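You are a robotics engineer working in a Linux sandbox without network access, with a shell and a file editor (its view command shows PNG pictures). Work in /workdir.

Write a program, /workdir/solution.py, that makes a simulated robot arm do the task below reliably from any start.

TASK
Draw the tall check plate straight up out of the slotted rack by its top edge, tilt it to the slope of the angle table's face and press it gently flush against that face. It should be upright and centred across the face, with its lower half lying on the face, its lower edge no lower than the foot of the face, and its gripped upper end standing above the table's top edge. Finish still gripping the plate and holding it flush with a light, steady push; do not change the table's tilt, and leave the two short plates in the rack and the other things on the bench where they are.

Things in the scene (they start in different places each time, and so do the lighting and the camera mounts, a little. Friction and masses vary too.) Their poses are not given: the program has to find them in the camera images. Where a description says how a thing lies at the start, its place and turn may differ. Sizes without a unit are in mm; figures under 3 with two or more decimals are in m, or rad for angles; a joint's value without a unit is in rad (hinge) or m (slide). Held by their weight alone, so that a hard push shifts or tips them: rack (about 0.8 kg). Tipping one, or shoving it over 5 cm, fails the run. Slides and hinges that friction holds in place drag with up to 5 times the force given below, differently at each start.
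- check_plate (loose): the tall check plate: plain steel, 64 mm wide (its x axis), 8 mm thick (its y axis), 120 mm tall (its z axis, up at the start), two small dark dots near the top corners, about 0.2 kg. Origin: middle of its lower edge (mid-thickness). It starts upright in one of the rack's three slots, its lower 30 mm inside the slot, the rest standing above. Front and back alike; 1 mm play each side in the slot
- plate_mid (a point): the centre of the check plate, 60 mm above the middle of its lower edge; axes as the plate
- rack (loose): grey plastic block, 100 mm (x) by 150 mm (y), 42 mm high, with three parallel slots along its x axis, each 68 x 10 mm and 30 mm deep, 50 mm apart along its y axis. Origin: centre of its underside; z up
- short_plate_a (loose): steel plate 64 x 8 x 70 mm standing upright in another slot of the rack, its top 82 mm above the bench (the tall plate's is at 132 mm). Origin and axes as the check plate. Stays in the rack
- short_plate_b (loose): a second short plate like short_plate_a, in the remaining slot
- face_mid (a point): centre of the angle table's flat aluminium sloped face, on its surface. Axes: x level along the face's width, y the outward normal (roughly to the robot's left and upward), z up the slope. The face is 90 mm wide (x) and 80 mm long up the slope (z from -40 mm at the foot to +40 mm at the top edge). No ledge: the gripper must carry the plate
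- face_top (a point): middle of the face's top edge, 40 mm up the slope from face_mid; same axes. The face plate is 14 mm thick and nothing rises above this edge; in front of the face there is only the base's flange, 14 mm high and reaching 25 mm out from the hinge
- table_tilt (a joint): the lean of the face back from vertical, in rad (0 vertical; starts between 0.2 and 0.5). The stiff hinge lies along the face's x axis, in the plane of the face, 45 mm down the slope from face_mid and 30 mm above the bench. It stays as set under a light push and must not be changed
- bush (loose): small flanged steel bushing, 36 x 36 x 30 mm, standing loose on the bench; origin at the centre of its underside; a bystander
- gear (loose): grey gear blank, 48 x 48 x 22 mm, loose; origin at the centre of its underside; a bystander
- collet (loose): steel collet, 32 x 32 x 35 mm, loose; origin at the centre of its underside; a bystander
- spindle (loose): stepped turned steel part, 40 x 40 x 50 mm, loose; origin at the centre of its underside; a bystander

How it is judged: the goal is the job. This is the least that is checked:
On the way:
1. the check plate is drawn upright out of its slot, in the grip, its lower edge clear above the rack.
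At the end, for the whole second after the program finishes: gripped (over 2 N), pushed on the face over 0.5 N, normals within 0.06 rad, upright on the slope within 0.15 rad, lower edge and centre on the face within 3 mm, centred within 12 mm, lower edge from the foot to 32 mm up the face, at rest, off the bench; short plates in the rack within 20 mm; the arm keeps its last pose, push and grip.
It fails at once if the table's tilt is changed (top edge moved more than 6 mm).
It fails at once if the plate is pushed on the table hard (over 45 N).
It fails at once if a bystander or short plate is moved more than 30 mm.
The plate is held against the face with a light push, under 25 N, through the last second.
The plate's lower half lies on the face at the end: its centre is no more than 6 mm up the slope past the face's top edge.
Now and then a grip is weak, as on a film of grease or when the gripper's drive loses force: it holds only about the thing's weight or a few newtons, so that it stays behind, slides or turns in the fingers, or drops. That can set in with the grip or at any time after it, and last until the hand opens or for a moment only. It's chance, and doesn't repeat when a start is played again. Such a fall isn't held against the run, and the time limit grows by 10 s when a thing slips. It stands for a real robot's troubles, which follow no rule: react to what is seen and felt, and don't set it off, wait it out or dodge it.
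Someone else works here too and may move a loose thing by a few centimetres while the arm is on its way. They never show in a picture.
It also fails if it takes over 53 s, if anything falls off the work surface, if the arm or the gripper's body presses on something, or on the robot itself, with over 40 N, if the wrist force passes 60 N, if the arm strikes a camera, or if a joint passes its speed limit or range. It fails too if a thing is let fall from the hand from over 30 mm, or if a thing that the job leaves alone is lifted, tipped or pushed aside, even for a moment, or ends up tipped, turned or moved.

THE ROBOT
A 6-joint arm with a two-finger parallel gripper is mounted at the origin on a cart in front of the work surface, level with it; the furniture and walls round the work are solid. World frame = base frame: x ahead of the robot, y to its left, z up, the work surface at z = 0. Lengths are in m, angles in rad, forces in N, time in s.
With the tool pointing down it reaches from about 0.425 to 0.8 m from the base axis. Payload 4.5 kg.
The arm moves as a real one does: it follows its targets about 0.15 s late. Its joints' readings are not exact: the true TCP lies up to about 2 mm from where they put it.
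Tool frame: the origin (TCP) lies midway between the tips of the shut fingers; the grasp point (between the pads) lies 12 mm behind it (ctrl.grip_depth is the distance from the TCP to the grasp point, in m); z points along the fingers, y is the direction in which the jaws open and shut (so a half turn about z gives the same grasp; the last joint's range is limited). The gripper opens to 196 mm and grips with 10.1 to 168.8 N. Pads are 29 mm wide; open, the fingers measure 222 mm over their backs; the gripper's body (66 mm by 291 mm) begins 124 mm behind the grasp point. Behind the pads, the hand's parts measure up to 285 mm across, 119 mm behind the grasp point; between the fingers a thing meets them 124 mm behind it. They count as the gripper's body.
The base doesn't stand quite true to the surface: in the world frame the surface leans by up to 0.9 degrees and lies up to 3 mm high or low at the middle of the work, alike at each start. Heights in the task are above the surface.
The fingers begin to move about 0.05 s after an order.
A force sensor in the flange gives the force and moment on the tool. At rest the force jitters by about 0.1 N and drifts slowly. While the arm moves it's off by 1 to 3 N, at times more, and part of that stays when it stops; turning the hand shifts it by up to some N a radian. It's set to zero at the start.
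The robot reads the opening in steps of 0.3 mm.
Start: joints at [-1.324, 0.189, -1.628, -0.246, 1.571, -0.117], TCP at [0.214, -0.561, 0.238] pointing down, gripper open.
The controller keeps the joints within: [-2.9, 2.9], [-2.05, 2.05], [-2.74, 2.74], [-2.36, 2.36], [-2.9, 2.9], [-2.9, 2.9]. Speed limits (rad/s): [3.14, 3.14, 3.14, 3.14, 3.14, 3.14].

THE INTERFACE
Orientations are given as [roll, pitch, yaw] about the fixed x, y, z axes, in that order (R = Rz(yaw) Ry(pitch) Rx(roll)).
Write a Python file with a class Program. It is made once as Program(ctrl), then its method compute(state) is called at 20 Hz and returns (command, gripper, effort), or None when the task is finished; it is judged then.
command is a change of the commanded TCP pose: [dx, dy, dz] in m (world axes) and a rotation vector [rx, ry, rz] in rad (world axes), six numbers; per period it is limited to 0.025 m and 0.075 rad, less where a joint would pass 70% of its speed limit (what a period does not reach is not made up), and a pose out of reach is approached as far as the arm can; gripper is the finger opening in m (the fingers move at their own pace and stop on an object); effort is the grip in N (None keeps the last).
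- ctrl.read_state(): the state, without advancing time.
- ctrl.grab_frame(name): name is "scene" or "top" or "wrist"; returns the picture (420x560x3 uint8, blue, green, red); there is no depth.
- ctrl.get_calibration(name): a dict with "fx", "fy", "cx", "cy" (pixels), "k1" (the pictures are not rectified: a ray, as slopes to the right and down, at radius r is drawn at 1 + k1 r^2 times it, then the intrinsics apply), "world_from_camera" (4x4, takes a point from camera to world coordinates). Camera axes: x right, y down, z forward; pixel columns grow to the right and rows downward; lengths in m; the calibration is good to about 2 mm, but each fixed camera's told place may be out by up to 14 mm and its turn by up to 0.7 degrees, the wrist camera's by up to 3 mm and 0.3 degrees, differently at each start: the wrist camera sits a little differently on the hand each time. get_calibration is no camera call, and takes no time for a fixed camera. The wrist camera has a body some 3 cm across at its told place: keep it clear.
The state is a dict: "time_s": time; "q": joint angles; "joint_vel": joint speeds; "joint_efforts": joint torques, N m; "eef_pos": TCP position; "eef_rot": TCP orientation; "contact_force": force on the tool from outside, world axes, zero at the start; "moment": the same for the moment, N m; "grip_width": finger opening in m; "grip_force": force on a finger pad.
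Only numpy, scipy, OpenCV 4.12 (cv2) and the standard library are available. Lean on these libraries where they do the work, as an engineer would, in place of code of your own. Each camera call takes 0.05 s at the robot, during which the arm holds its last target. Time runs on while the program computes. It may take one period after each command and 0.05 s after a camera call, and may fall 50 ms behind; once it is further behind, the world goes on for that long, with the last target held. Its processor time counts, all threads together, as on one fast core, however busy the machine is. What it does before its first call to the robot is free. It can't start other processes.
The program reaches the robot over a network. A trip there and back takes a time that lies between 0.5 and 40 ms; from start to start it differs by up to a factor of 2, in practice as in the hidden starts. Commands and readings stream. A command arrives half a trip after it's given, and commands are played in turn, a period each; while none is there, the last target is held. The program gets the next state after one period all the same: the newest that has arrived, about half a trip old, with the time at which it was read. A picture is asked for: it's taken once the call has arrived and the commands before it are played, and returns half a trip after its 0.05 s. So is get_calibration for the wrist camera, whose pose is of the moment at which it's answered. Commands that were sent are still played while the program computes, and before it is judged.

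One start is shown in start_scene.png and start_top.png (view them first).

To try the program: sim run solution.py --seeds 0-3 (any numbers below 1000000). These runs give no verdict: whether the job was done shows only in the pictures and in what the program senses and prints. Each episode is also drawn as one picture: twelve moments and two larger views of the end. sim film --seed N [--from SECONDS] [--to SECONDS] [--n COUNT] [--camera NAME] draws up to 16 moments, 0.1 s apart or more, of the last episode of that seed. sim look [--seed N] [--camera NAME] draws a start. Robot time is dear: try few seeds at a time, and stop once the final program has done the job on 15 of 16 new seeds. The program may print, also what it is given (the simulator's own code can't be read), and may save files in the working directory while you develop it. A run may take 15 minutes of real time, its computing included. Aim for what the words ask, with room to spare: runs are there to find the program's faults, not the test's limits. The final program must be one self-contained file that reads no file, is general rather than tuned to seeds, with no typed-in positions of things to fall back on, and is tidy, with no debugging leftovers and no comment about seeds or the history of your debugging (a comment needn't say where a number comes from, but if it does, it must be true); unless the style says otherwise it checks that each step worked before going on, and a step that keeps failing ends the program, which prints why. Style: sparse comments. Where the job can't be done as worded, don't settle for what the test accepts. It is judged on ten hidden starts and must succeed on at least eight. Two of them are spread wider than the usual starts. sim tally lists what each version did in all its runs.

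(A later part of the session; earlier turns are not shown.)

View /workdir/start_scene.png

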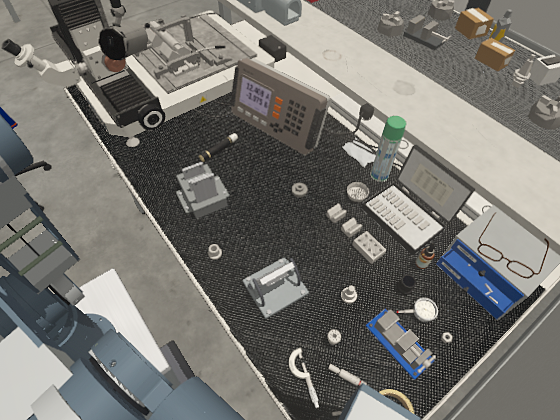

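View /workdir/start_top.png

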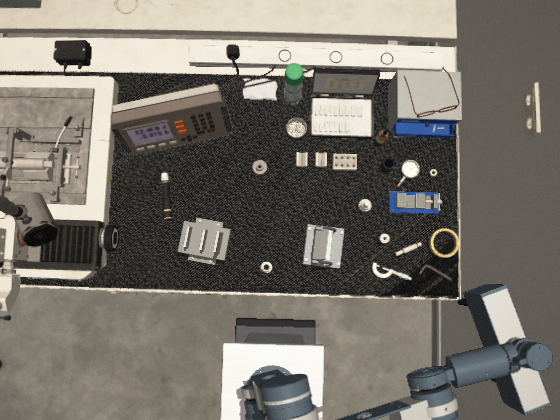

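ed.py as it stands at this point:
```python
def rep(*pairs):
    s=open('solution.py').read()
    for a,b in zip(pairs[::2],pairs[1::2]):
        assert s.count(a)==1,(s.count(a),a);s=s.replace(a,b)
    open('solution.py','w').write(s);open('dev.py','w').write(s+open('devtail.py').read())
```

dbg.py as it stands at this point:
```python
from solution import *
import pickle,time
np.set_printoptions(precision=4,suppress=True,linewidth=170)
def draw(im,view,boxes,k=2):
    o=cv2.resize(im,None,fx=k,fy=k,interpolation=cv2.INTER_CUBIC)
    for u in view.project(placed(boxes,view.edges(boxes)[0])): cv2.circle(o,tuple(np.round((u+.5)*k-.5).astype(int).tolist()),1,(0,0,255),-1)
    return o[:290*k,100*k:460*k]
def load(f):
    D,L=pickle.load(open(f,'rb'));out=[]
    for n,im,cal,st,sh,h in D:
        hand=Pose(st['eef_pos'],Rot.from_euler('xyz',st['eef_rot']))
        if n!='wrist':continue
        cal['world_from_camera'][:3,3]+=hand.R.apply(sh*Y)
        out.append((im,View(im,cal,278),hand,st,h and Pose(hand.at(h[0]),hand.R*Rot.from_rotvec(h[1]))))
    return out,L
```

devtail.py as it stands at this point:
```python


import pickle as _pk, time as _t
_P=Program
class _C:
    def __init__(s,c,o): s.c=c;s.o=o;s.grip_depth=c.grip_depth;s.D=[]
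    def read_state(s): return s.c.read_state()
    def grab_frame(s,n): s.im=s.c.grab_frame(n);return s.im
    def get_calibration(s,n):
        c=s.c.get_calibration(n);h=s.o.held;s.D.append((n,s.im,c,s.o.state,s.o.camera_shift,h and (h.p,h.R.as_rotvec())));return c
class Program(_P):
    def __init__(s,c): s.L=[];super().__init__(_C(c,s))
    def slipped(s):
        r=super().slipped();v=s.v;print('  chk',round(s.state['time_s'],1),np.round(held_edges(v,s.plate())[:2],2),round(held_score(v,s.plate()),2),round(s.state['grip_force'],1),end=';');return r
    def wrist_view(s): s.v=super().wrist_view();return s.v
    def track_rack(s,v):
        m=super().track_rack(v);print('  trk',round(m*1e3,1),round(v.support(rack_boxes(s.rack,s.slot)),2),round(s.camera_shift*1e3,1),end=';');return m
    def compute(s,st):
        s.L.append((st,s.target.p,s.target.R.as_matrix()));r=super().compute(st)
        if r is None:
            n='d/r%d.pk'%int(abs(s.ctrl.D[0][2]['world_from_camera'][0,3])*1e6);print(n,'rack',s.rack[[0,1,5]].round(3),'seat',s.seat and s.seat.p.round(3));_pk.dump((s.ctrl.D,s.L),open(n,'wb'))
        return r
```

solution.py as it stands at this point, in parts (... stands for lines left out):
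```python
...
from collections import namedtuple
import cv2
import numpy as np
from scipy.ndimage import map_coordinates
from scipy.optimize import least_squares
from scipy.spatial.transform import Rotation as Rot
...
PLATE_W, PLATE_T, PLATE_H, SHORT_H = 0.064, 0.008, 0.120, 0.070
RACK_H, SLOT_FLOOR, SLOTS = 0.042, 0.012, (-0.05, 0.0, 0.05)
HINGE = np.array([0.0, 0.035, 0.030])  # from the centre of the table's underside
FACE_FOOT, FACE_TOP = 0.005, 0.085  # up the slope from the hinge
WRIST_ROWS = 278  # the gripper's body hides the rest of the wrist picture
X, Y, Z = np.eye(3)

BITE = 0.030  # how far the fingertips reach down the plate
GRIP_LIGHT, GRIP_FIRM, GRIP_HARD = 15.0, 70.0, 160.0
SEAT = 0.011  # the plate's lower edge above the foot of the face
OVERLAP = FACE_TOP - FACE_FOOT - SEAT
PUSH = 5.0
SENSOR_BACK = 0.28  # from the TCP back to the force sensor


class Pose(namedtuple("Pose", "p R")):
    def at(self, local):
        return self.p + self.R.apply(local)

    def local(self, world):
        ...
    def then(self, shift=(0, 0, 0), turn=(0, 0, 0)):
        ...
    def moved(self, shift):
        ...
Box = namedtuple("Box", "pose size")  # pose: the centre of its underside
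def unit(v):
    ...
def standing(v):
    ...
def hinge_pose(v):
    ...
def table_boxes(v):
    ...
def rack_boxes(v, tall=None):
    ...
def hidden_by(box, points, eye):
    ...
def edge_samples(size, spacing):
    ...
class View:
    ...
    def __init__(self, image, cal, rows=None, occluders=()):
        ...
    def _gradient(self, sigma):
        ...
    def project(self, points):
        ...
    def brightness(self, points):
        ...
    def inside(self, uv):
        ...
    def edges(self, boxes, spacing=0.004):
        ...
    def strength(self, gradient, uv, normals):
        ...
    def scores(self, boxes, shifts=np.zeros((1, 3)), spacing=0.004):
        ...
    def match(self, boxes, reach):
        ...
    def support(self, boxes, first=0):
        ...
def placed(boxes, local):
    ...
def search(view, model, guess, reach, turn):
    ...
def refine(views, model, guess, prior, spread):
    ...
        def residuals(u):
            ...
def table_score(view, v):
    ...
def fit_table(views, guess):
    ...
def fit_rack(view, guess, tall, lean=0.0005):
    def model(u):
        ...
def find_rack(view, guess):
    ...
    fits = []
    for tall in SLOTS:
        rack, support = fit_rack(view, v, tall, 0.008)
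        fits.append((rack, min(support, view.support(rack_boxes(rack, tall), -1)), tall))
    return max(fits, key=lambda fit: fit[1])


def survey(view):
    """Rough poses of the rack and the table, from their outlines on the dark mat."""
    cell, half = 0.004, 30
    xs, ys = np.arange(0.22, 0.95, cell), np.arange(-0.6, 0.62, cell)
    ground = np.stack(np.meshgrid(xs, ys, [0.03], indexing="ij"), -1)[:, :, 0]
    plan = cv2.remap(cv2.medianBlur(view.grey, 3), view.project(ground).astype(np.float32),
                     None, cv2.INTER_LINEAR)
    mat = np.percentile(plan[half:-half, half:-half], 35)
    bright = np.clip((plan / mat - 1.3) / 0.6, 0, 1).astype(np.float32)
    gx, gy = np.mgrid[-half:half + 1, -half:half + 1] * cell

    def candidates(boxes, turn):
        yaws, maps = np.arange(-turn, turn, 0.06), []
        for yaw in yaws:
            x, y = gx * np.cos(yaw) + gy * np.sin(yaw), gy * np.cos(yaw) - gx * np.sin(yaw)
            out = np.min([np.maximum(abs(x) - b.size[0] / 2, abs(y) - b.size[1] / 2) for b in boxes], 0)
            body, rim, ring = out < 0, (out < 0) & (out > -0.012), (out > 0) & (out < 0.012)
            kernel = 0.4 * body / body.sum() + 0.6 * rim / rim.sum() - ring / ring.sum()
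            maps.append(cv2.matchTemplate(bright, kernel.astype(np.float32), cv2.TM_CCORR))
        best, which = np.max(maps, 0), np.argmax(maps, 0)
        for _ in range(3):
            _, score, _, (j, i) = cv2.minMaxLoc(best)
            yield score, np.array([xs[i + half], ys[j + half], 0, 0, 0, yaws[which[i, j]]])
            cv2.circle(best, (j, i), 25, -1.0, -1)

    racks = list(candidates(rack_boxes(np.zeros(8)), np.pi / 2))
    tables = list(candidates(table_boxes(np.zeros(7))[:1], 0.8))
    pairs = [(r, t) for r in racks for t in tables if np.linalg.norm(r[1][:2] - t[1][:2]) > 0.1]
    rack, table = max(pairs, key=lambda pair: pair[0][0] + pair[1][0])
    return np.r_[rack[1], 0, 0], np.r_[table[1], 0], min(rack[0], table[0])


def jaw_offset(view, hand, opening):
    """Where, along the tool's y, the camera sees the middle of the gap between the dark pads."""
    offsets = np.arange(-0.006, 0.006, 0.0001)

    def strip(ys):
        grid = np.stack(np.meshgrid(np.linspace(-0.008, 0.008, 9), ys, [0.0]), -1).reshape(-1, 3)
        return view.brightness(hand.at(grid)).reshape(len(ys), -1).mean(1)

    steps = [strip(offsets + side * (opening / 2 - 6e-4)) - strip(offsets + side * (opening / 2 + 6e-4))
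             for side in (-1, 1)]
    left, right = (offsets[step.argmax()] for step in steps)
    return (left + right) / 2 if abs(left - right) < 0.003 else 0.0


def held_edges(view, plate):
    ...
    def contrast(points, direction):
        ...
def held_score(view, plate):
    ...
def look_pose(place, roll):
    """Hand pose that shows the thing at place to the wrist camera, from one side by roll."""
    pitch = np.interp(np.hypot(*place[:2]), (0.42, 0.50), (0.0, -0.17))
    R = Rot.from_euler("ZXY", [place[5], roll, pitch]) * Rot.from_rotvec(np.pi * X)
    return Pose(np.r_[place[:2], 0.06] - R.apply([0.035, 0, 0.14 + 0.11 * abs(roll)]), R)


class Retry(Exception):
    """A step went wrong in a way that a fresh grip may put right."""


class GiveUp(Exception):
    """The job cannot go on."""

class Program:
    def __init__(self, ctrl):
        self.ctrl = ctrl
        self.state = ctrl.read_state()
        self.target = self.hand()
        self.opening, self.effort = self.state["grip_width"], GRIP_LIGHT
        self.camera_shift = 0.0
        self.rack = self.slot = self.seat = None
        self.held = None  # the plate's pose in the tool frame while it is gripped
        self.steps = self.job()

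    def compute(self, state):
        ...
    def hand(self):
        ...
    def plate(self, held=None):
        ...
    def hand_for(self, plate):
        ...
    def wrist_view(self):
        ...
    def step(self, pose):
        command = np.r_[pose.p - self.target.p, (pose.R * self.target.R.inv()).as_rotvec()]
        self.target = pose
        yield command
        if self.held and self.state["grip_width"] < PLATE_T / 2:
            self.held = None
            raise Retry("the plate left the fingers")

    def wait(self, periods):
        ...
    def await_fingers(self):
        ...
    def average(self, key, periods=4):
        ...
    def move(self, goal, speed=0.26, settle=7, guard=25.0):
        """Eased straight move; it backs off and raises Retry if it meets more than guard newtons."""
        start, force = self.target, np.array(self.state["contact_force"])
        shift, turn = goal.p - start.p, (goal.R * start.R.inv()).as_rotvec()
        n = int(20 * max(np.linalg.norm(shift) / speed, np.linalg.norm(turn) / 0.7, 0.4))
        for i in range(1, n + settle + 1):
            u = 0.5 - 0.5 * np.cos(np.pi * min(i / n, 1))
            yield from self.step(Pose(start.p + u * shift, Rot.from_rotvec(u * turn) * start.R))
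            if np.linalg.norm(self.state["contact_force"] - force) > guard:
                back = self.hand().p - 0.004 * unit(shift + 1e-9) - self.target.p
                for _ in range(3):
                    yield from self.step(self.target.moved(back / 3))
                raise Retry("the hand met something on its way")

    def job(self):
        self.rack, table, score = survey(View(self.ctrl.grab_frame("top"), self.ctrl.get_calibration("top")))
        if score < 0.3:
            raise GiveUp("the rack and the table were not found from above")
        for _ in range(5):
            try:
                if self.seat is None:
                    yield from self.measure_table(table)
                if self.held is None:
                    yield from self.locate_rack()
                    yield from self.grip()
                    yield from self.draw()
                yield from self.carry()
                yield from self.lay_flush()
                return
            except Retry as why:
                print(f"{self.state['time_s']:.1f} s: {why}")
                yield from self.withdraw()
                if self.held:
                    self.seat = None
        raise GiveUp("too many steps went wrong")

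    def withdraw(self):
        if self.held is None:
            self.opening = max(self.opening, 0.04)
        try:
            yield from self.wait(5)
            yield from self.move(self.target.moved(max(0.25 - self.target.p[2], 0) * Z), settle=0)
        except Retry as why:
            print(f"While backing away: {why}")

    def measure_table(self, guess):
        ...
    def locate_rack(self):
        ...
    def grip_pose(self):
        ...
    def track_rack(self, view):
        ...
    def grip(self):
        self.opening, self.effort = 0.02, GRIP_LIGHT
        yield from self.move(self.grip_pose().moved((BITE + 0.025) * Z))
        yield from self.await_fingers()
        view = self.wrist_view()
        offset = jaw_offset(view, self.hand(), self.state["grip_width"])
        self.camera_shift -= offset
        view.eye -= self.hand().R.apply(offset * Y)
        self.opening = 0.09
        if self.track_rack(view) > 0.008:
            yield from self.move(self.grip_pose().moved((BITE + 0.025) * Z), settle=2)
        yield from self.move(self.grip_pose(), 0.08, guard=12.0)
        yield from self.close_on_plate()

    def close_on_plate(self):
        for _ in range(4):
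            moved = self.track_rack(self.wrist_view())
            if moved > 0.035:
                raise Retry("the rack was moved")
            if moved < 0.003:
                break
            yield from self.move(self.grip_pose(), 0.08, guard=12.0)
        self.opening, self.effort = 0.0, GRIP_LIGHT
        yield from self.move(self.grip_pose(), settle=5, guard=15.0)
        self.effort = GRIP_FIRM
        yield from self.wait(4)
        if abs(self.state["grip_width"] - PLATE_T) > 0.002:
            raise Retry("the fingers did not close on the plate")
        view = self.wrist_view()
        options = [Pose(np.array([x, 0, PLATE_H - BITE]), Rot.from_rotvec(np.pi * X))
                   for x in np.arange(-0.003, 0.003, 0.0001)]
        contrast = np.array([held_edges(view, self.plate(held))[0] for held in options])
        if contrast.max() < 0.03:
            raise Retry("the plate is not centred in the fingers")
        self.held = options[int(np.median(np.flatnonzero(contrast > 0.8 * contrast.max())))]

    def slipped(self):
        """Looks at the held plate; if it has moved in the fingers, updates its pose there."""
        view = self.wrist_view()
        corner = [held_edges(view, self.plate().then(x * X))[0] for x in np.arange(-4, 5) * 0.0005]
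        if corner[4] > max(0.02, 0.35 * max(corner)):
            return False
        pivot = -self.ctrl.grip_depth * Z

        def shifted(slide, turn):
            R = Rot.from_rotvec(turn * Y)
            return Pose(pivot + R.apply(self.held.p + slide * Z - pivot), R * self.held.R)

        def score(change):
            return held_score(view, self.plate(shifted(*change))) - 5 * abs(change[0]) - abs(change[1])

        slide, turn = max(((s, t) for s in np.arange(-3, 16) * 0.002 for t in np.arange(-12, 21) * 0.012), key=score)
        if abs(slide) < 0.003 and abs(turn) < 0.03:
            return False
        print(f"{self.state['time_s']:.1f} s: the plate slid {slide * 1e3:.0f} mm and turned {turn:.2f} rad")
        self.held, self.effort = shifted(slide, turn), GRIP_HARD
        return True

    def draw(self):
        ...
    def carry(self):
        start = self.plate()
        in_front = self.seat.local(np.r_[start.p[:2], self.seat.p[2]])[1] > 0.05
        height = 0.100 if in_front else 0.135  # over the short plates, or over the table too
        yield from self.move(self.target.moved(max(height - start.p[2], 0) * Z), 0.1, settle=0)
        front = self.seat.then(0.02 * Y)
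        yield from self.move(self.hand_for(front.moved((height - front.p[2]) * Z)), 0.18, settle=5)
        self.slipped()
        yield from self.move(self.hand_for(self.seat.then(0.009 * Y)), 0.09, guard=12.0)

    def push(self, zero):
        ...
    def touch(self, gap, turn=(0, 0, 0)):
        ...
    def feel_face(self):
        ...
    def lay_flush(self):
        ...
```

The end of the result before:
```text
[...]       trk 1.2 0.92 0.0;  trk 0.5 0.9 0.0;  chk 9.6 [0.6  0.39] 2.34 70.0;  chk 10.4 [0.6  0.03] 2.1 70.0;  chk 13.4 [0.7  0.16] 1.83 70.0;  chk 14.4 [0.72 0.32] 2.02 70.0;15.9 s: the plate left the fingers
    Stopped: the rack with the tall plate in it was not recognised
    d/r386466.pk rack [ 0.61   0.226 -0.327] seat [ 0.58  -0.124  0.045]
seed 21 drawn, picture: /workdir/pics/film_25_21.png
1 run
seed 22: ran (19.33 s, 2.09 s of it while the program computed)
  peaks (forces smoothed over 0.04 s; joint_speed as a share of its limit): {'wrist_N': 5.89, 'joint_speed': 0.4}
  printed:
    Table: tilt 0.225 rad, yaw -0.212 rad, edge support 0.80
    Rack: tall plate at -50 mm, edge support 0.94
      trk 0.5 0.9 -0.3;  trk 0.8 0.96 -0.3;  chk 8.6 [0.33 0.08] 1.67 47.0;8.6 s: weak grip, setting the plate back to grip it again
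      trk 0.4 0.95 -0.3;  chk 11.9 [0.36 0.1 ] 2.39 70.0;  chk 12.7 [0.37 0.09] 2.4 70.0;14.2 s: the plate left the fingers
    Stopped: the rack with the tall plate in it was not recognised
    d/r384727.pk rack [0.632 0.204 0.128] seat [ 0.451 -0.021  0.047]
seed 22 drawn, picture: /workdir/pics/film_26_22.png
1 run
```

```bash
cd /workdir; python3 -c "
import cv2,numpy as np
cv2.imwrite('m.png',np.vstack([cv2.imread(f'pics/film_{k}.png')[675:] for k in ('24_20','25_21','26_22')]))"
```

View /workdir/m.png

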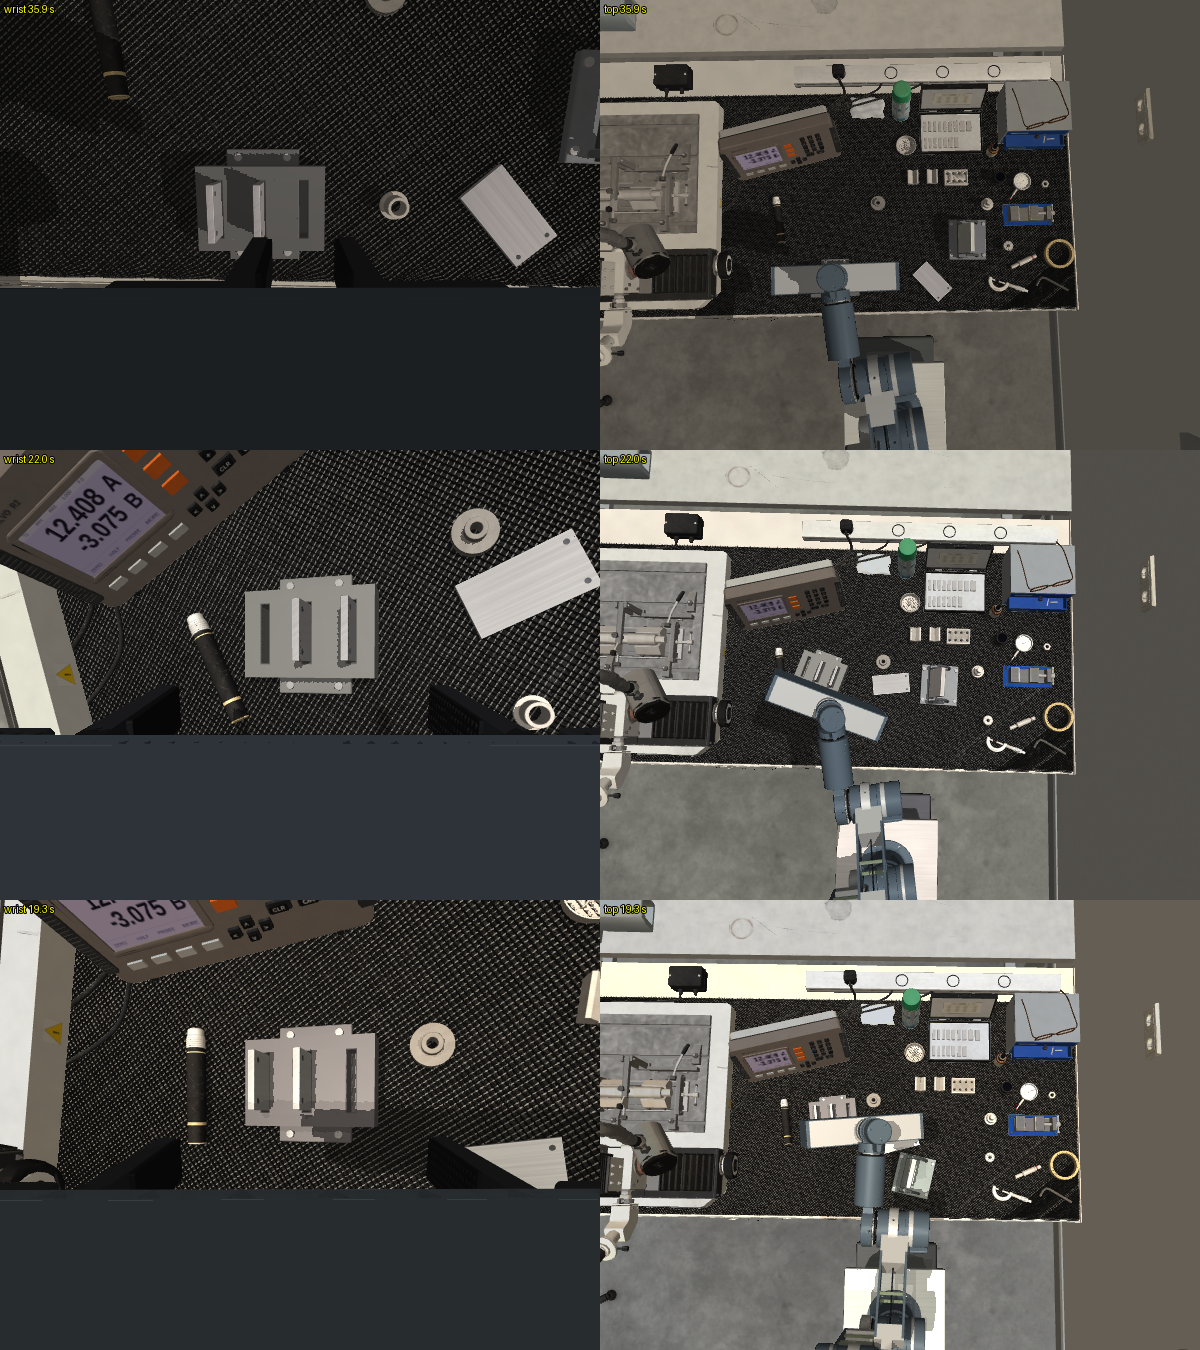

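```bash
cd /workdir; python3 - <<'E'
from ed import rep
s=open('solution.py').read()
old=s[s.index('def survey(view):'):s.index('def jaw_offset')]
rep(old,'''def outlines(view, boxes, height, turn):
    """The three best (score, pose) matches of the boxes' footprint, bright on the dark mat."""
    cell, half = 0.004, 30
    xs, ys = np.arange(0.22, 0.95, cell), np.arange(-0.6, 0.62, cell)
    uv = view.project(np.stack(np.meshgrid(xs, ys, [height], indexing="ij"), -1)[:, :, 0])
    plan = cv2.remap(cv2.medianBlur(view.grey, 3), uv.astype(np.float32), None, cv2.INTER_LINEAR)
    seen, middle = view.inside(uv), np.s_[half:-half, half:-half]
    mat = np.percentile(plan[middle][seen[middle]], 35)
    bright = np.clip((plan * seen / mat - 1.3) / 0.6, 0, 1).astype(np.float32)
    gx, gy = np.mgrid[-half:half + 1, -half:half + 1] * cell
    yaws, maps = np.arange(-turn, turn, 0.06), []
    for yaw in yaws:
        x, y = gx * np.cos(yaw) + gy * np.sin(yaw), gy * np.cos(yaw) - gx * np.sin(yaw)
        out = np.min([np.maximum(abs(x) - b.size[0] / 2, abs(y) - b.size[1] / 2) for b in boxes], 0)
        body, rim, ring = out < 0, (out < 0) & (out > -0.012), (out > 0) & (out < 0.012)
        kernel = 0.4 * body / body.sum() + 0.6 * rim / rim.sum() - ring / ring.sum()
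        maps.append(cv2.matchTemplate(bright, kernel.astype(np.float32), cv2.TM_CCORR))
    best, which, found = np.max(maps, 0), np.argmax(maps, 0), []
    for _ in range(3):
        _, score, _, (j, i) = cv2.minMaxLoc(best)
        found.append((score, np.array([xs[i + half], ys[j + half], 0, 0, 0, yaws[which[i, j]]])))
        cv2.circle(best, (j, i), 25, -1.0, -1)
    return found


def survey(view):
    """Rough poses of the rack and the table, and the lower of their scores."""
    racks = outlines(view, rack_boxes(np.zeros(8)), 0.03, np.pi / 2)
    tables = outlines(view, table_boxes(np.zeros(7))[:1], 0.03, 0.8)
    pairs = [(r, t) for r in racks for t in tables if np.linalg.norm(r[1][:2] - t[1][:2]) > 0.1]
    rack, table = max(pairs, key=lambda pair: pair[0][0] + pair[1][0])
    return np.r_[rack[1], 0, 0], np.r_[table[1], 0], min(rack[0], table[0])


def find_lying(view):
    """Pose of the check plate if it lies flat on the bench; its dots tell which end is the top."""
    def model(u):
        return [Box(standing(u), (PLATE_W, PLATE_H, PLATE_T))]

    def dots(plate):
        patch = np.mgrid[0.016:0.028:0.001, PLATE_T / 2:1, 0.104:0.116:0.001].reshape(3, -1).T
        tones = [view.brightness(plate.at(patch * (side, 1, 1))) for side in (-1, 1)]
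        return min(np.percentile(tone, 40) - tone.min() for tone in tones)

    for _, guess in outlines(view, model(np.zeros(6)), PLATE_T, np.pi / 2):
        v = search(view, model, guess, 0.015, 0.12)
        v = refine([view], model, v, v, (1, 1, 0.001, 0.002, 0.002, 1))
        ends = [standing(v).then(turn=yaw * Z).then((0, PLATE_H / 2, PLATE_T / 2), np.pi / 2 * X)
                for yaw in (0, np.pi)]
        plate = max(ends, key=dots)
        if view.support(model(v)) > 0.7 and dots(plate) > 0.12:
            return plate
    return None


''',
'''class Retry(''','''def last_joint(hand):
    """Rough angle of the last joint at a hand pose."""
    wrist = hand.at(-0.38 * Z)
    arm = Rot.from_rotvec((np.arctan2(wrist[1], wrist[0]) - 0.13) * Z)
    return -(arm.inv() * hand.R * Rot.from_rotvec(np.pi * X)).as_euler("YXZ")[2]


class Retry(''',
'''        self.steps = self.job()''','''        self.by_sides = False  # a fallen plate is gripped by its side edges
        self.lost_at = None
        self.steps = self.job()''',
'''        if self.held and self.state["grip_width"] < PLATE_T / 2:
            self.held = None
''','''        if self.held and self.state["grip_width"] < (PLATE_W if self.by_sides else PLATE_T) - 0.004:
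            self.lost_at, self.held = self.plate().p, None
''',
'''                    yield from self.locate_rack()
                    yield from self.grip()
                    yield from self.draw()
''','''                    yield from self.fetch()
''',
'''    def withdraw(self):
        if self.held is None:
            self.opening = max(self.opening, 0.04)
''','''    def fetch(self):
        lying = None
        if self.lost_at is not None:
            self.opening = 0.19
            for shift in ((-0.04, 0.04), (0.08, 0.0)):
                yield from self.move(look_pose(np.r_[self.lost_at[:2] + shift, np.zeros(4)], 0).moved(0.14 * Z))
                lying = find_lying(self.wrist_view())
                if lying:
                    break
        self.by_sides = lying is not None
        if lying:
            yield from self.pick_up(lying)
        else:
            yield from self.locate_rack()
            yield from self.grip()
            yield from self.draw()

    def pick_up(self, lying):
        """Takes the fallen plate by the side edges of its upper end."""
        def grip(plate, side):
            return plate.then((PLATE_H - 0.02) * Z, (np.pi / 2 + SIDE_LEAN) * X).then(turn=side * np.pi / 2 * Z)

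        print(f"{self.state['time_s']:.1f} s: the plate lies on the bench, picking it up")
        side = min((-1, 1), key=lambda s: max(abs(last_joint(grip(p, s))) for p in (lying, self.seat)))
        goal = grip(lying, side)
        self.opening, self.effort = PLATE_W + 0.016, GRIP_LIGHT
        yield from self.move(goal.moved(0.14 * Z), settle=0)
        yield from self.move(goal.moved(0.013 * Z), 0.1, guard=12.0)
        free = yield from self.average("contact_force")
        for _ in range(70):
            yield from self.step(self.target.moved(-0.0003 * Z))
            if self.state["contact_force"][2] - free[2] > 4:
                break
        else:
            raise Retry("the bench was not felt beside the plate")
        yield from self.move(self.target.moved(0.0016 * Z), settle=0)
        self.opening = 0.0
        yield from self.wait(6)
        self.effort = GRIP_HARD
        yield from self.wait(8)
        if abs(self.state["grip_width"] - PLATE_W) > 0.003 or self.state["grip_force"] < GRIP_FIRM:
            raise Retry("no firm grip on the fallen plate")
        self.held = Pose(goal.local(lying.p), goal.R.inv() * lying.R)

    def withdraw(self):
        if self.held is None:
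            self.opening = max(self.opening, PLATE_W + 0.016 if self.by_sides else 0.04)
''',
'''        view = self.wrist_view()
        corner =''','''        if self.by_sides:
            return False
        view = self.wrist_view()
        corner =''',
'"""Looks at the held plate; if it has moved in the fingers, updates its pose there."""','"""Looks at a plate held by its top edge; if it has moved in the fingers, updates its pose there."""',
'0.100 if in_front else','0.100 if in_front and not self.by_sides else',
'''        n = int(20 * max(np.linalg.norm(shift) / speed, np.linalg.norm(turn) / 0.7, 0.4))
''','''        spin = 0.45 if self.held and self.by_sides else 0.7
        n = int(20 * max(np.linalg.norm(shift) / speed, np.linalg.norm(turn) / spin, 0.4))
''',
'''                raise Retry("the hand met something on its way")
''','''                raise Retry("the hand met something on its way")
        hand = self.hand()
        if settle >= 5 and (np.linalg.norm(hand.p - goal.p) > 0.008 or (hand.R * goal.R.inv()).magnitude() > 0.03):
            yield from self.wait(5)
            self.target = self.hand()
            raise Retry("the arm fell short of its target")
''',
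'PUSH = 5.0\n','PUSH = 5.0\nSIDE_LEAN = 0.25  # of the hand towards the top end of a fallen plate\n')
E
sed -i 's/r=super().slipped();v=s.v;/r=super().slipped();v=s.v\n        if s.by_sides: print("  side",s.state["q"].round(2),s.state["contact_force"].round(1));return r\n        /' devtail.py; python3 -c "
from ed import rep;rep()
from dbg import *
for f in ('394317','386466','384727'):
    W,L=load(f'd/r{f}.pk');print([(round(last_joint(w[2]),2),round(w[3]['q'][5],2)) for w in W[:3]])
    for w in W[:3]+W[-4:]:
        p=find_lying(w[1]);print(p and (p.p,p.R.apply(Z)),end=' ')
    print()
"
cat > mk.sh <<'E'
(cat dev.py; echo "DELAY=$1;DUR=$2"; cat droptail.py) > t$3.py; sim run t$3.py --seeds $3
E
sh mk.sh 1.5 0.4 20; sh mk.sh 5.0 0.4 21
```

```text
[(np.float64(-0.67), np.float64(-0.67)), (np.float64(-0.2), np.float64(-0.32)), (np.float64(0.05), np.float64(0.01))]
None None None None None None None 
[(np.float64(-0.39), np.float64(-0.4)), (np.float64(0.09), np.float64(0.0)), (np.float64(0.6), np.float64(0.6))]
None None (array([0.6874, 0.2472, 0.0056]), array([-0.9478,  0.319 , -0.0001])) None (array([ 0.5234, -0.1824,  0.0039]), array([ 0.9993, -0.0361, -0.    ])) (array([0.5734, 0.0597, 0.0046]), array([ 0.1143, -0.9934,  0.0002])) (array([0.5789, 0.2995, 0.0043]), array([ 0.9475, -0.3199, -0.0001])) 
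[(np.float64(-0.05), np.float64(-0.11)), (np.float64(0.58), np.float64(0.5)), (np.float64(-0.01), np.float64(0.01))]
None (array([ 0.609 , -0.3583,  0.004 ]), array([ 0.0078, -1.    ,  0.    ])) None None None None None 
seed 20: ran (35.67 s, 0.81 s of it while the program computed)
  peaks (forces smoothed over 0.04 s; joint_speed as a share of its limit): {'wrist_N': 19.78, 'joint_speed': 0.54}
  printed:
    Table: tilt 0.384 rad, yaw -0.019 rad, edge support 0.81
    Rack: tall plate at -50 mm, edge support 0.83
      trk 1.2 0.9 0.0;  trk 0.7 0.87 0.0;  chk 9.2 [0.13 0.31] 2.05 70.0;  chk 10.0 [0.12 0.01] 1.09 70.0;12.1 s: the plate left the fingers
    13.7 s: the plate lies on the bench, picking it up
      side [-0.09  0.27 -2.11 -0.9   0.64 -1.68] [ 0.1 -5.6  0.7]
      side [-0.11  0.52 -2.2  -1.26  0.64 -1.72] [ 0.6 -5.6  1.4]
    Touch corrects the face's normal by 0.007 rad
      side [-0.13  0.56 -2.2  -1.34  0.65 -1.76] [-0.4  1.5  5.2]
    Flush: gap 0.5 mm, push 4.2 N, grip 158 N
    d/r394317.pk rack [0.413 0.181 0.023] seat [ 0.535 -0.215  0.044]
seed 20 drawn, picture: /workdir/pics/film_27_20.png
1 run
seed 21: ran (30.24 s, 1.05 s of it while the program computed)
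  peaks (forces smoothed over 0.04 s; joint_speed as a share of its limit): {'wrist_N': 57.42, 'joint_speed': 0.51}
  printed:
    Table: tilt 0.390 rad, yaw -0.038 rad, edge support 0.91
    Rack: tall plate at 50 mm, edge support 0.91
      trk 1.2 0.92 0.0;  trk 0.5 0.91 0.0;  chk 9.6 [0.6  0.44] 2.5 70.0;  chk 10.4 [0.6  0.04] 2.1 70.0;  chk 13.4 [0.7  0.26] 2.06 70.0;  chk 14.4 [0.73 0.36] 2.09 70.0;15.9 s: the plate left the fingers
    17.6 s: the plate lies on the bench, picking it up
    25.8 s: the hand met something on its way
    While backing away: the hand met something on its way
    26.7 s: the hand met something on its way
    While backing away: the hand met something on its way
    27.5 s: the hand met something on its way
    While backing away: the hand met something on its way
    28.4 s: the hand met something on its way
    While backing away: the hand met something on its way
    Stopped: too many steps went wrong
    d/r386466.pk rack [ 0.609  0.226 -0.328] seat None
seed 21 drawn, picture: /workdir/pics/film_28_21.png
1 run
```

```bash
cd /workdir; sim film --seed 21 --from 21 --to 27 --n 12 | tee o.txt; cp $(grep -o '/workdir.*png' o.txt) m.png; python3 -c "
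from dbg import *
W,L=load('d/r386466.pk')
for st,p,R in L[::2]:
    if 20<st['time_s']<26.8: print(round(st['time_s'],2),st['q'].round(2),st['eef_pos'],st['contact_force'].round(1),round(st['grip_width'],4))
print([round(s,2) for s,_ in outlines(W[-1][1],[Box(None,(.064,.12,.008))],.008,1.57)])
W,L=load('d/r394317.pk')
for st,p,R in L:
    if np.linalg.norm(st['contact_force'])>10: print(round(st['time_s'],2),st['eef_pos'],st['contact_force'].round(1))
for w in W[:3]+W[-1:]:print([round(s,2) for s,_ in outlines(w[1],[Box(None,(.064,.12,.008))],.008,1.57)])
"
```

View /workdir/m.png

View /workdir/pics/film_27_20.png

```text
picture: /workdir/pics/part_0_21.png
20.08 [-0.29  0.25 -1.91 -0.55  1.82 -1.75] [ 0.5821 -0.0208  0.1366] [-1.5  0.   0.8] 0.08
20.18 [-0.29  0.27 -1.92 -0.58  1.82 -1.75] [ 0.5819 -0.0207  0.1268] [-1.9 -0.2  1.3] 0.08
20.28 [-0.29  0.29 -1.94 -0.62  1.82 -1.75] [ 0.5819 -0.0207  0.1146] [-1.7 -0.7  1.2] 0.08
20.38 [-0.29  0.32 -1.96 -0.66  1.82 -1.75] [ 0.5819 -0.0207  0.1003] [-2.3 -0.1  0.9] 0.08
20.48 [-0.29  0.35 -1.98 -0.71  1.82 -1.75] [ 0.5818 -0.0207  0.085 ] [-1.7 -0.5  0.4] 0.08
20.58 [-0.29  0.38 -2.   -0.76  1.82 -1.75] [ 0.5818 -0.0207  0.0694] [-1.3 -0.9 -0.1] 0.08
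20.68 [-0.29  0.41 -2.02 -0.81  1.82 -1.75] [ 0.5817 -0.0206  0.0546] [-1.8 -0.6 -0.5] 0.08
20.78 [-0.29  0.44 -2.03 -0.85  1.82 -1.75] [ 0.5815 -0.0206  0.0415] [-1.4 -0.5 -0.1] 0.08
20.88 [-0.29  0.47 -2.04 -0.89  1.82 -1.75] [ 0.5814 -0.0205  0.031 ] [-2.1 -0.7 -0.3] 0.08
20.98 [-0.29  0.48 -2.05 -0.91  1.82 -1.75] [ 0.5813 -0.0205  0.0237] [-1.7  0.1 -0.7] 0.08
21.08 [-0.29  0.49 -2.05 -0.92  1.82 -1.75] [ 0.5813 -0.0205  0.02  ] [-1.8 -0.3 -0.2] 0.08
21.18 [-0.29  0.5  -2.05 -0.93  1.82 -1.75] [ 0.5815 -0.0206  0.019 ] [-1.7 -0.3  0.4] 0.08
21.28 [-0.29  0.5  -2.05 -0.93  1.82 -1.75] [ 0.5816 -0.0206  0.0187] [-1.9 -0.1  0.7] 0.08
21.38 [-0.29  0.5  -2.05 -0.93  1.82 -1.75] [ 0.5816 -0.0205  0.0186] [-1.7 -0.2  0.4] 0.08
21.48 [-0.29  0.5  -2.05 -0.93  1.82 -1.75] [ 0.5815 -0.0205  0.0186] [-1.8 -0.4  0.3] 0.08
21.58 [-0.29  0.5  -2.05 -0.93  1.82 -1.75] [ 0.5815 -0.0205  0.0185] [-2.1 -0.5  0.6] 0.08
21.68 [-0.29  0.5  -2.05 -0.93  1.82 -1.75] [ 0.5815 -0.0205  0.0183] [-2.1 -0.2  0.3] 0.08
21.78 [-0.29  0.5  -2.05 -0.93  1.82 -1.75] [ 0.5814 -0.0205  0.0177] [-2.2 -0.2  0.7] 0.08
21.88 [-0.29  0.5  -2.05 -0.93  1.82 -1.75] [ 0.5814 -0.0205  0.0171] [-2.5 -0.7  0.5] 0.08
21.98 [-0.29  0.5  -2.05 -0.94  1.82 -1.75] [ 0.5814 -0.0205  0.0165] [-2.  -0.4 -0. ] 0.08
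22.08 [-0.29  0.5  -2.05 -0.94  1.82 -1.75] [ 0.5814 -0.0205  0.0159] [-2.1 -0.3  0.2] 0.08
22.18 [-0.29  0.5  -2.05 -0.94  1.82 -1.75] [ 0.5814 -0.0204  0.0153] [-2.2 -0.8  0.5] 0.08
22.28 [-0.29  0.51 -2.05 -0.94  1.82 -1.75] [ 0.5814 -0.0204  0.0147] [-1.9  0.1  0.3] 0.08
22.38 [-0.29  0.51 -2.05 -0.94  1.82 -1.75] [ 0.5814 -0.0204  0.0141] [-2.  -0.7  0.2] 0.08
22.48 [-0.29  0.51 -2.05 -0.95  1.82 -1.75] [ 0.5814 -0.0204  0.0135] [-1.8 -0.1  0.3] 0.08
22.58 [-0.29  0.51 -2.05 -0.95  1.82 -1.75] [ 0.5814 -0.0204  0.0129] [-2.  -0.6 -0.1] 0.08
22.68 [-0.29  0.51 -2.05 -0.95  1.82 -1.75] [ 0.5814 -0.0204  0.0123] [-2.2 -0.6  0.1] 0.08
22.78 [-0.29  0.51 -2.05 -0.95  1.82 -1.75] [ 0.5814 -0.0204  0.0117] [-1.9 -0.1  0.5] 0.08
22.88 [-0.29  0.51 -2.05 -0.95  1.82 -1.75] [ 0.5814 -0.0204  0.0111] [-2.1 -0.1  0.6] 0.08
22.98 [-0.29  0.52 -2.06 -0.96  1.82 -1.75] [ 0.5814 -0.0204  0.0106] [-2.  -0.1  0.6] 0.08
23.08 [-0.29  0.52 -2.06 -0.96  1.82 -1.75] [ 0.5814 -0.0204  0.0099] [-2.1 -0.   0. ] 0.08
23.18 [-0.29  0.52 -2.06 -0.96  1.82 -1.75] [ 0.5814 -0.0204  0.0093] [-2.2 -0.   0.4] 0.08
23.28 [-0.29  0.52 -2.06 -0.96  1.82 -1.75] [ 0.5814 -0.0204  0.0087] [-2.2 -0.2  0.8] 0.08
23.38 [-0.29  0.52 -2.06 -0.96  1.82 -1.75] [ 0.5814 -0.0204  0.0081] [-1.9 -0.1  0.6] 0.08
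23.48 [-0.29  0.52 -2.06 -0.96  1.82 -1.75] [ 0.5814 -0.0204  0.0076] [-2.3 -0.2  0.8] 0.08
23.58 [-0.29  0.53 -2.06 -0.97  1.82 -1.75] [ 0.5814 -0.0204  0.0069] [-2.  -0.1  0.6] 0.08
23.68 [-0.29  0.53 -2.06 -0.97  1.82 -1.75] [ 0.5814 -0.0204  0.0063] [-2.3  0.1  0.4] 0.08
23.78 [-0.29  0.53 -2.06 -0.97  1.82 -1.75] [ 0.5814 -0.0204  0.0057] [-2.  -0.3  0.4] 0.08
23.88 [-0.29  0.53 -2.06 -0.97  1.82 -1.75] [ 0.5814 -0.0204  0.0051] [-2.2 -0.2  0.3] 0.08
23.98 [-0.29  0.53 -2.06 -0.97  1.82 -1.75] [ 0.5814 -0.0204  0.0046] [-2.1 -0.5  0.8] 0.08
24.08 [-0.29  0.53 -2.06 -0.98  1.82 -1.75] [ 0.5814 -0.0204  0.0039] [-2.4  0.2  0.4] 0.08
24.18 [-0.29  0.53 -2.06 -0.98  1.82 -1.75] [ 0.5814 -0.0204  0.0034] [-2.2 -0.1  0.5] 0.08
24.28 [-0.29  0.54 -2.06 -0.98  1.82 -1.75] [ 0.5814 -0.0204  0.0028] [-2.5 -0.2  1.7] 0.08
24.38 [-0.29  0.54 -2.06 -0.98  1.82 -1.75] [ 0.5816 -0.0205  0.0025] [-8.7  0.5 12.2] 0.08
24.48 [-0.29  0.54 -2.06 -0.98  1.82 -1.75] [ 0.5817 -0.0205  0.0024] [-11.4   0.4  15.9] 0.08
24.58 [-0.29  0.54 -2.06 -0.98  1.82 -1.75] [ 0.5817 -0.0205  0.0024] [-10.9   0.   15.9] 0.08
24.68 [-0.29  0.54 -2.06 -0.98  1.82 -1.75] [ 0.5816 -0.0205  0.0024] [-9.4  0.1 15.5] 0.08
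24.78 [-0.29  0.54 -2.06 -0.98  1.82 -1.75] [ 0.5815 -0.0204  0.0026] [-5.2 -0.9  9.4] 0.08
24.88 [-0.29  0.54 -2.06 -0.98  1.82 -1.75] [ 0.5807 -0.0202  0.0023] [-13.    1.1  16. ] 0.068
24.98 [-0.29  0.54 -2.06 -0.98  1.82 -1.75] [ 0.5807 -0.0201  0.0023] [-13.    0.8  15.7] 0.0639
25.08 [-0.29  0.54 -2.06 -0.98  1.82 -1.75] [ 0.5807 -0.0201  0.0023] [-15.7   1.   17.3] 0.0624
25.18 [-0.29  0.54 -2.06 -0.98  1.82 -1.75] [ 0.5807 -0.0201  0.0023] [-15.4   1.1  17.7] 0.0624
25.28 [-0.29  0.54 -2.06 -0.98  1.82 -1.75] [ 0.5807 -0.0201  0.0023] [-15.4   0.9  18. ] 0.0624
25.38 [-0.29  0.54 -2.06 -0.98  1.82 -1.75] [ 0.5807 -0.0201  0.0023] [-15.6   0.9  18. ] 0.0624
25.48 [-0.29  0.54 -2.06 -0.98  1.82 -1.75] [ 0.5807 -0.0201  0.0023] [-14.9   1.1  16.9] 0.0624
25.58 [-0.29  0.54 -2.06 -0.98  1.82 -1.75] [ 0.5805 -0.0201  0.0025] [-5.6 -0.3  3.6] 0.0624
25.68 [-0.29  0.53 -2.06 -0.97  1.82 -1.75] [ 0.5799 -0.0199  0.0045] [-2.9 -0.5 -2.9] 0.0624
25.78 [-0.29  0.53 -2.06 -0.97  1.82 -1.75] [ 0.5807 -0.0201  0.0061] [-2.5 -0.1 -1.3] 0.0624
25.88 [-0.29  0.53 -2.06 -0.98  1.82 -1.75] [ 0.5812 -0.0203  0.0035] [-1.9 -0.1 -2.4] 0.0624
25.98 [-0.29  0.54 -2.06 -0.99  1.82 -1.75] [ 0.5814 -0.0203  0.0023] [-22.7   0.6  35.2] 0.0624
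26.08 [-0.29  0.54 -2.06 -0.99  1.82 -1.75] [ 0.5815 -0.0203  0.0023] [-25.7   0.4  39.1] 0.0624
26.18 [-0.29  0.54 -2.06 -0.99  1.82 -1.75] [ 0.5809 -0.0202  0.0028] [-0.2 -1.5 -0.7] 0.0624
26.28 [-0.29  0.52 -2.06 -0.97  1.82 -1.75] [ 0.5797 -0.0199  0.007 ] [-2.9 -0.3 -0.5] 0.0624
26.38 [-0.29  0.53 -2.06 -0.97  1.82 -1.75] [ 0.5809 -0.0203  0.0063] [-2.5  0.1 -1.4] 0.0624
26.48 [-0.29  0.54 -2.06 -0.98  1.82 -1.75] [ 0.5813 -0.0205  0.0024] [-6.   0.5 10.5] 0.0624
26.58 [-0.29  0.54 -2.06 -0.99  1.82 -1.75] [ 0.5816 -0.0208  0.0023] [-16.4   1.9  24.9] 0.0624
26.68 [-0.29  0.54 -2.06 -0.99  1.82 -1.74] [ 0.5818 -0.0209  0.0023] [-21.2  -0.2  28.1] 0.0624
26.78 [-0.29  0.54 -2.06 -0.99  1.82 -1.74] [ 0.5827 -0.021   0.0023] [-29.   -2.5  45.7] 0.0624
[0.75, 0.64, 0.57]
14.76 [ 0.3836 -0.168   0.1675] [-3.6 -9.1 -2.4]
14.81 [ 0.3816 -0.1715  0.1595] [-4.4 -9.1 -3.7]
14.86 [ 0.3801 -0.1739  0.1537] [-4.8 -8.5 -2.5]
19.46 [ 0.3788 -0.1777  0.0026] [-7.9 -5.6 10.4]
19.51 [ 0.3788 -0.1777  0.0025] [-11.   -4.6  16.2]
19.56 [ 0.3789 -0.1777  0.0025] [-11.7  -4.4  17.4]
19.61 [ 0.3789 -0.1777  0.0025] [-11.4  -4.6  17. ]
19.66 [ 0.3789 -0.1777  0.0025] [-11.5  -4.6  16.5]
19.71 [ 0.3788 -0.1777  0.0025] [-8.2 -6.5 12.4]
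19.76 [ 0.3787 -0.1776  0.0027] [-4.9 -8.1  7. ]
19.81 [ 0.3786 -0.1776  0.0028] [-3.5 -9.   3.2]
20.76 [ 0.3784 -0.1776  0.0065] [-3.3 -8.1 -5.5]
20.81 [ 0.3784 -0.1776  0.009 ] [-3.6 -7.6 -5.5]
20.91 [ 0.3784 -0.1776  0.0165] [-4.6 -8.  -5.1]
20.96 [ 0.3785 -0.1777  0.0213] [-3.4 -7.9 -5.2]
22.01 [ 0.3787 -0.1779  0.1344] [-4.  -8.4 -3.7]
[0.57, 0.54, 0.24]
[0.58, 0.55, 0.46]
[0.42, 0.4, 0.18]
[0.76, 0.6, 0.57]
```

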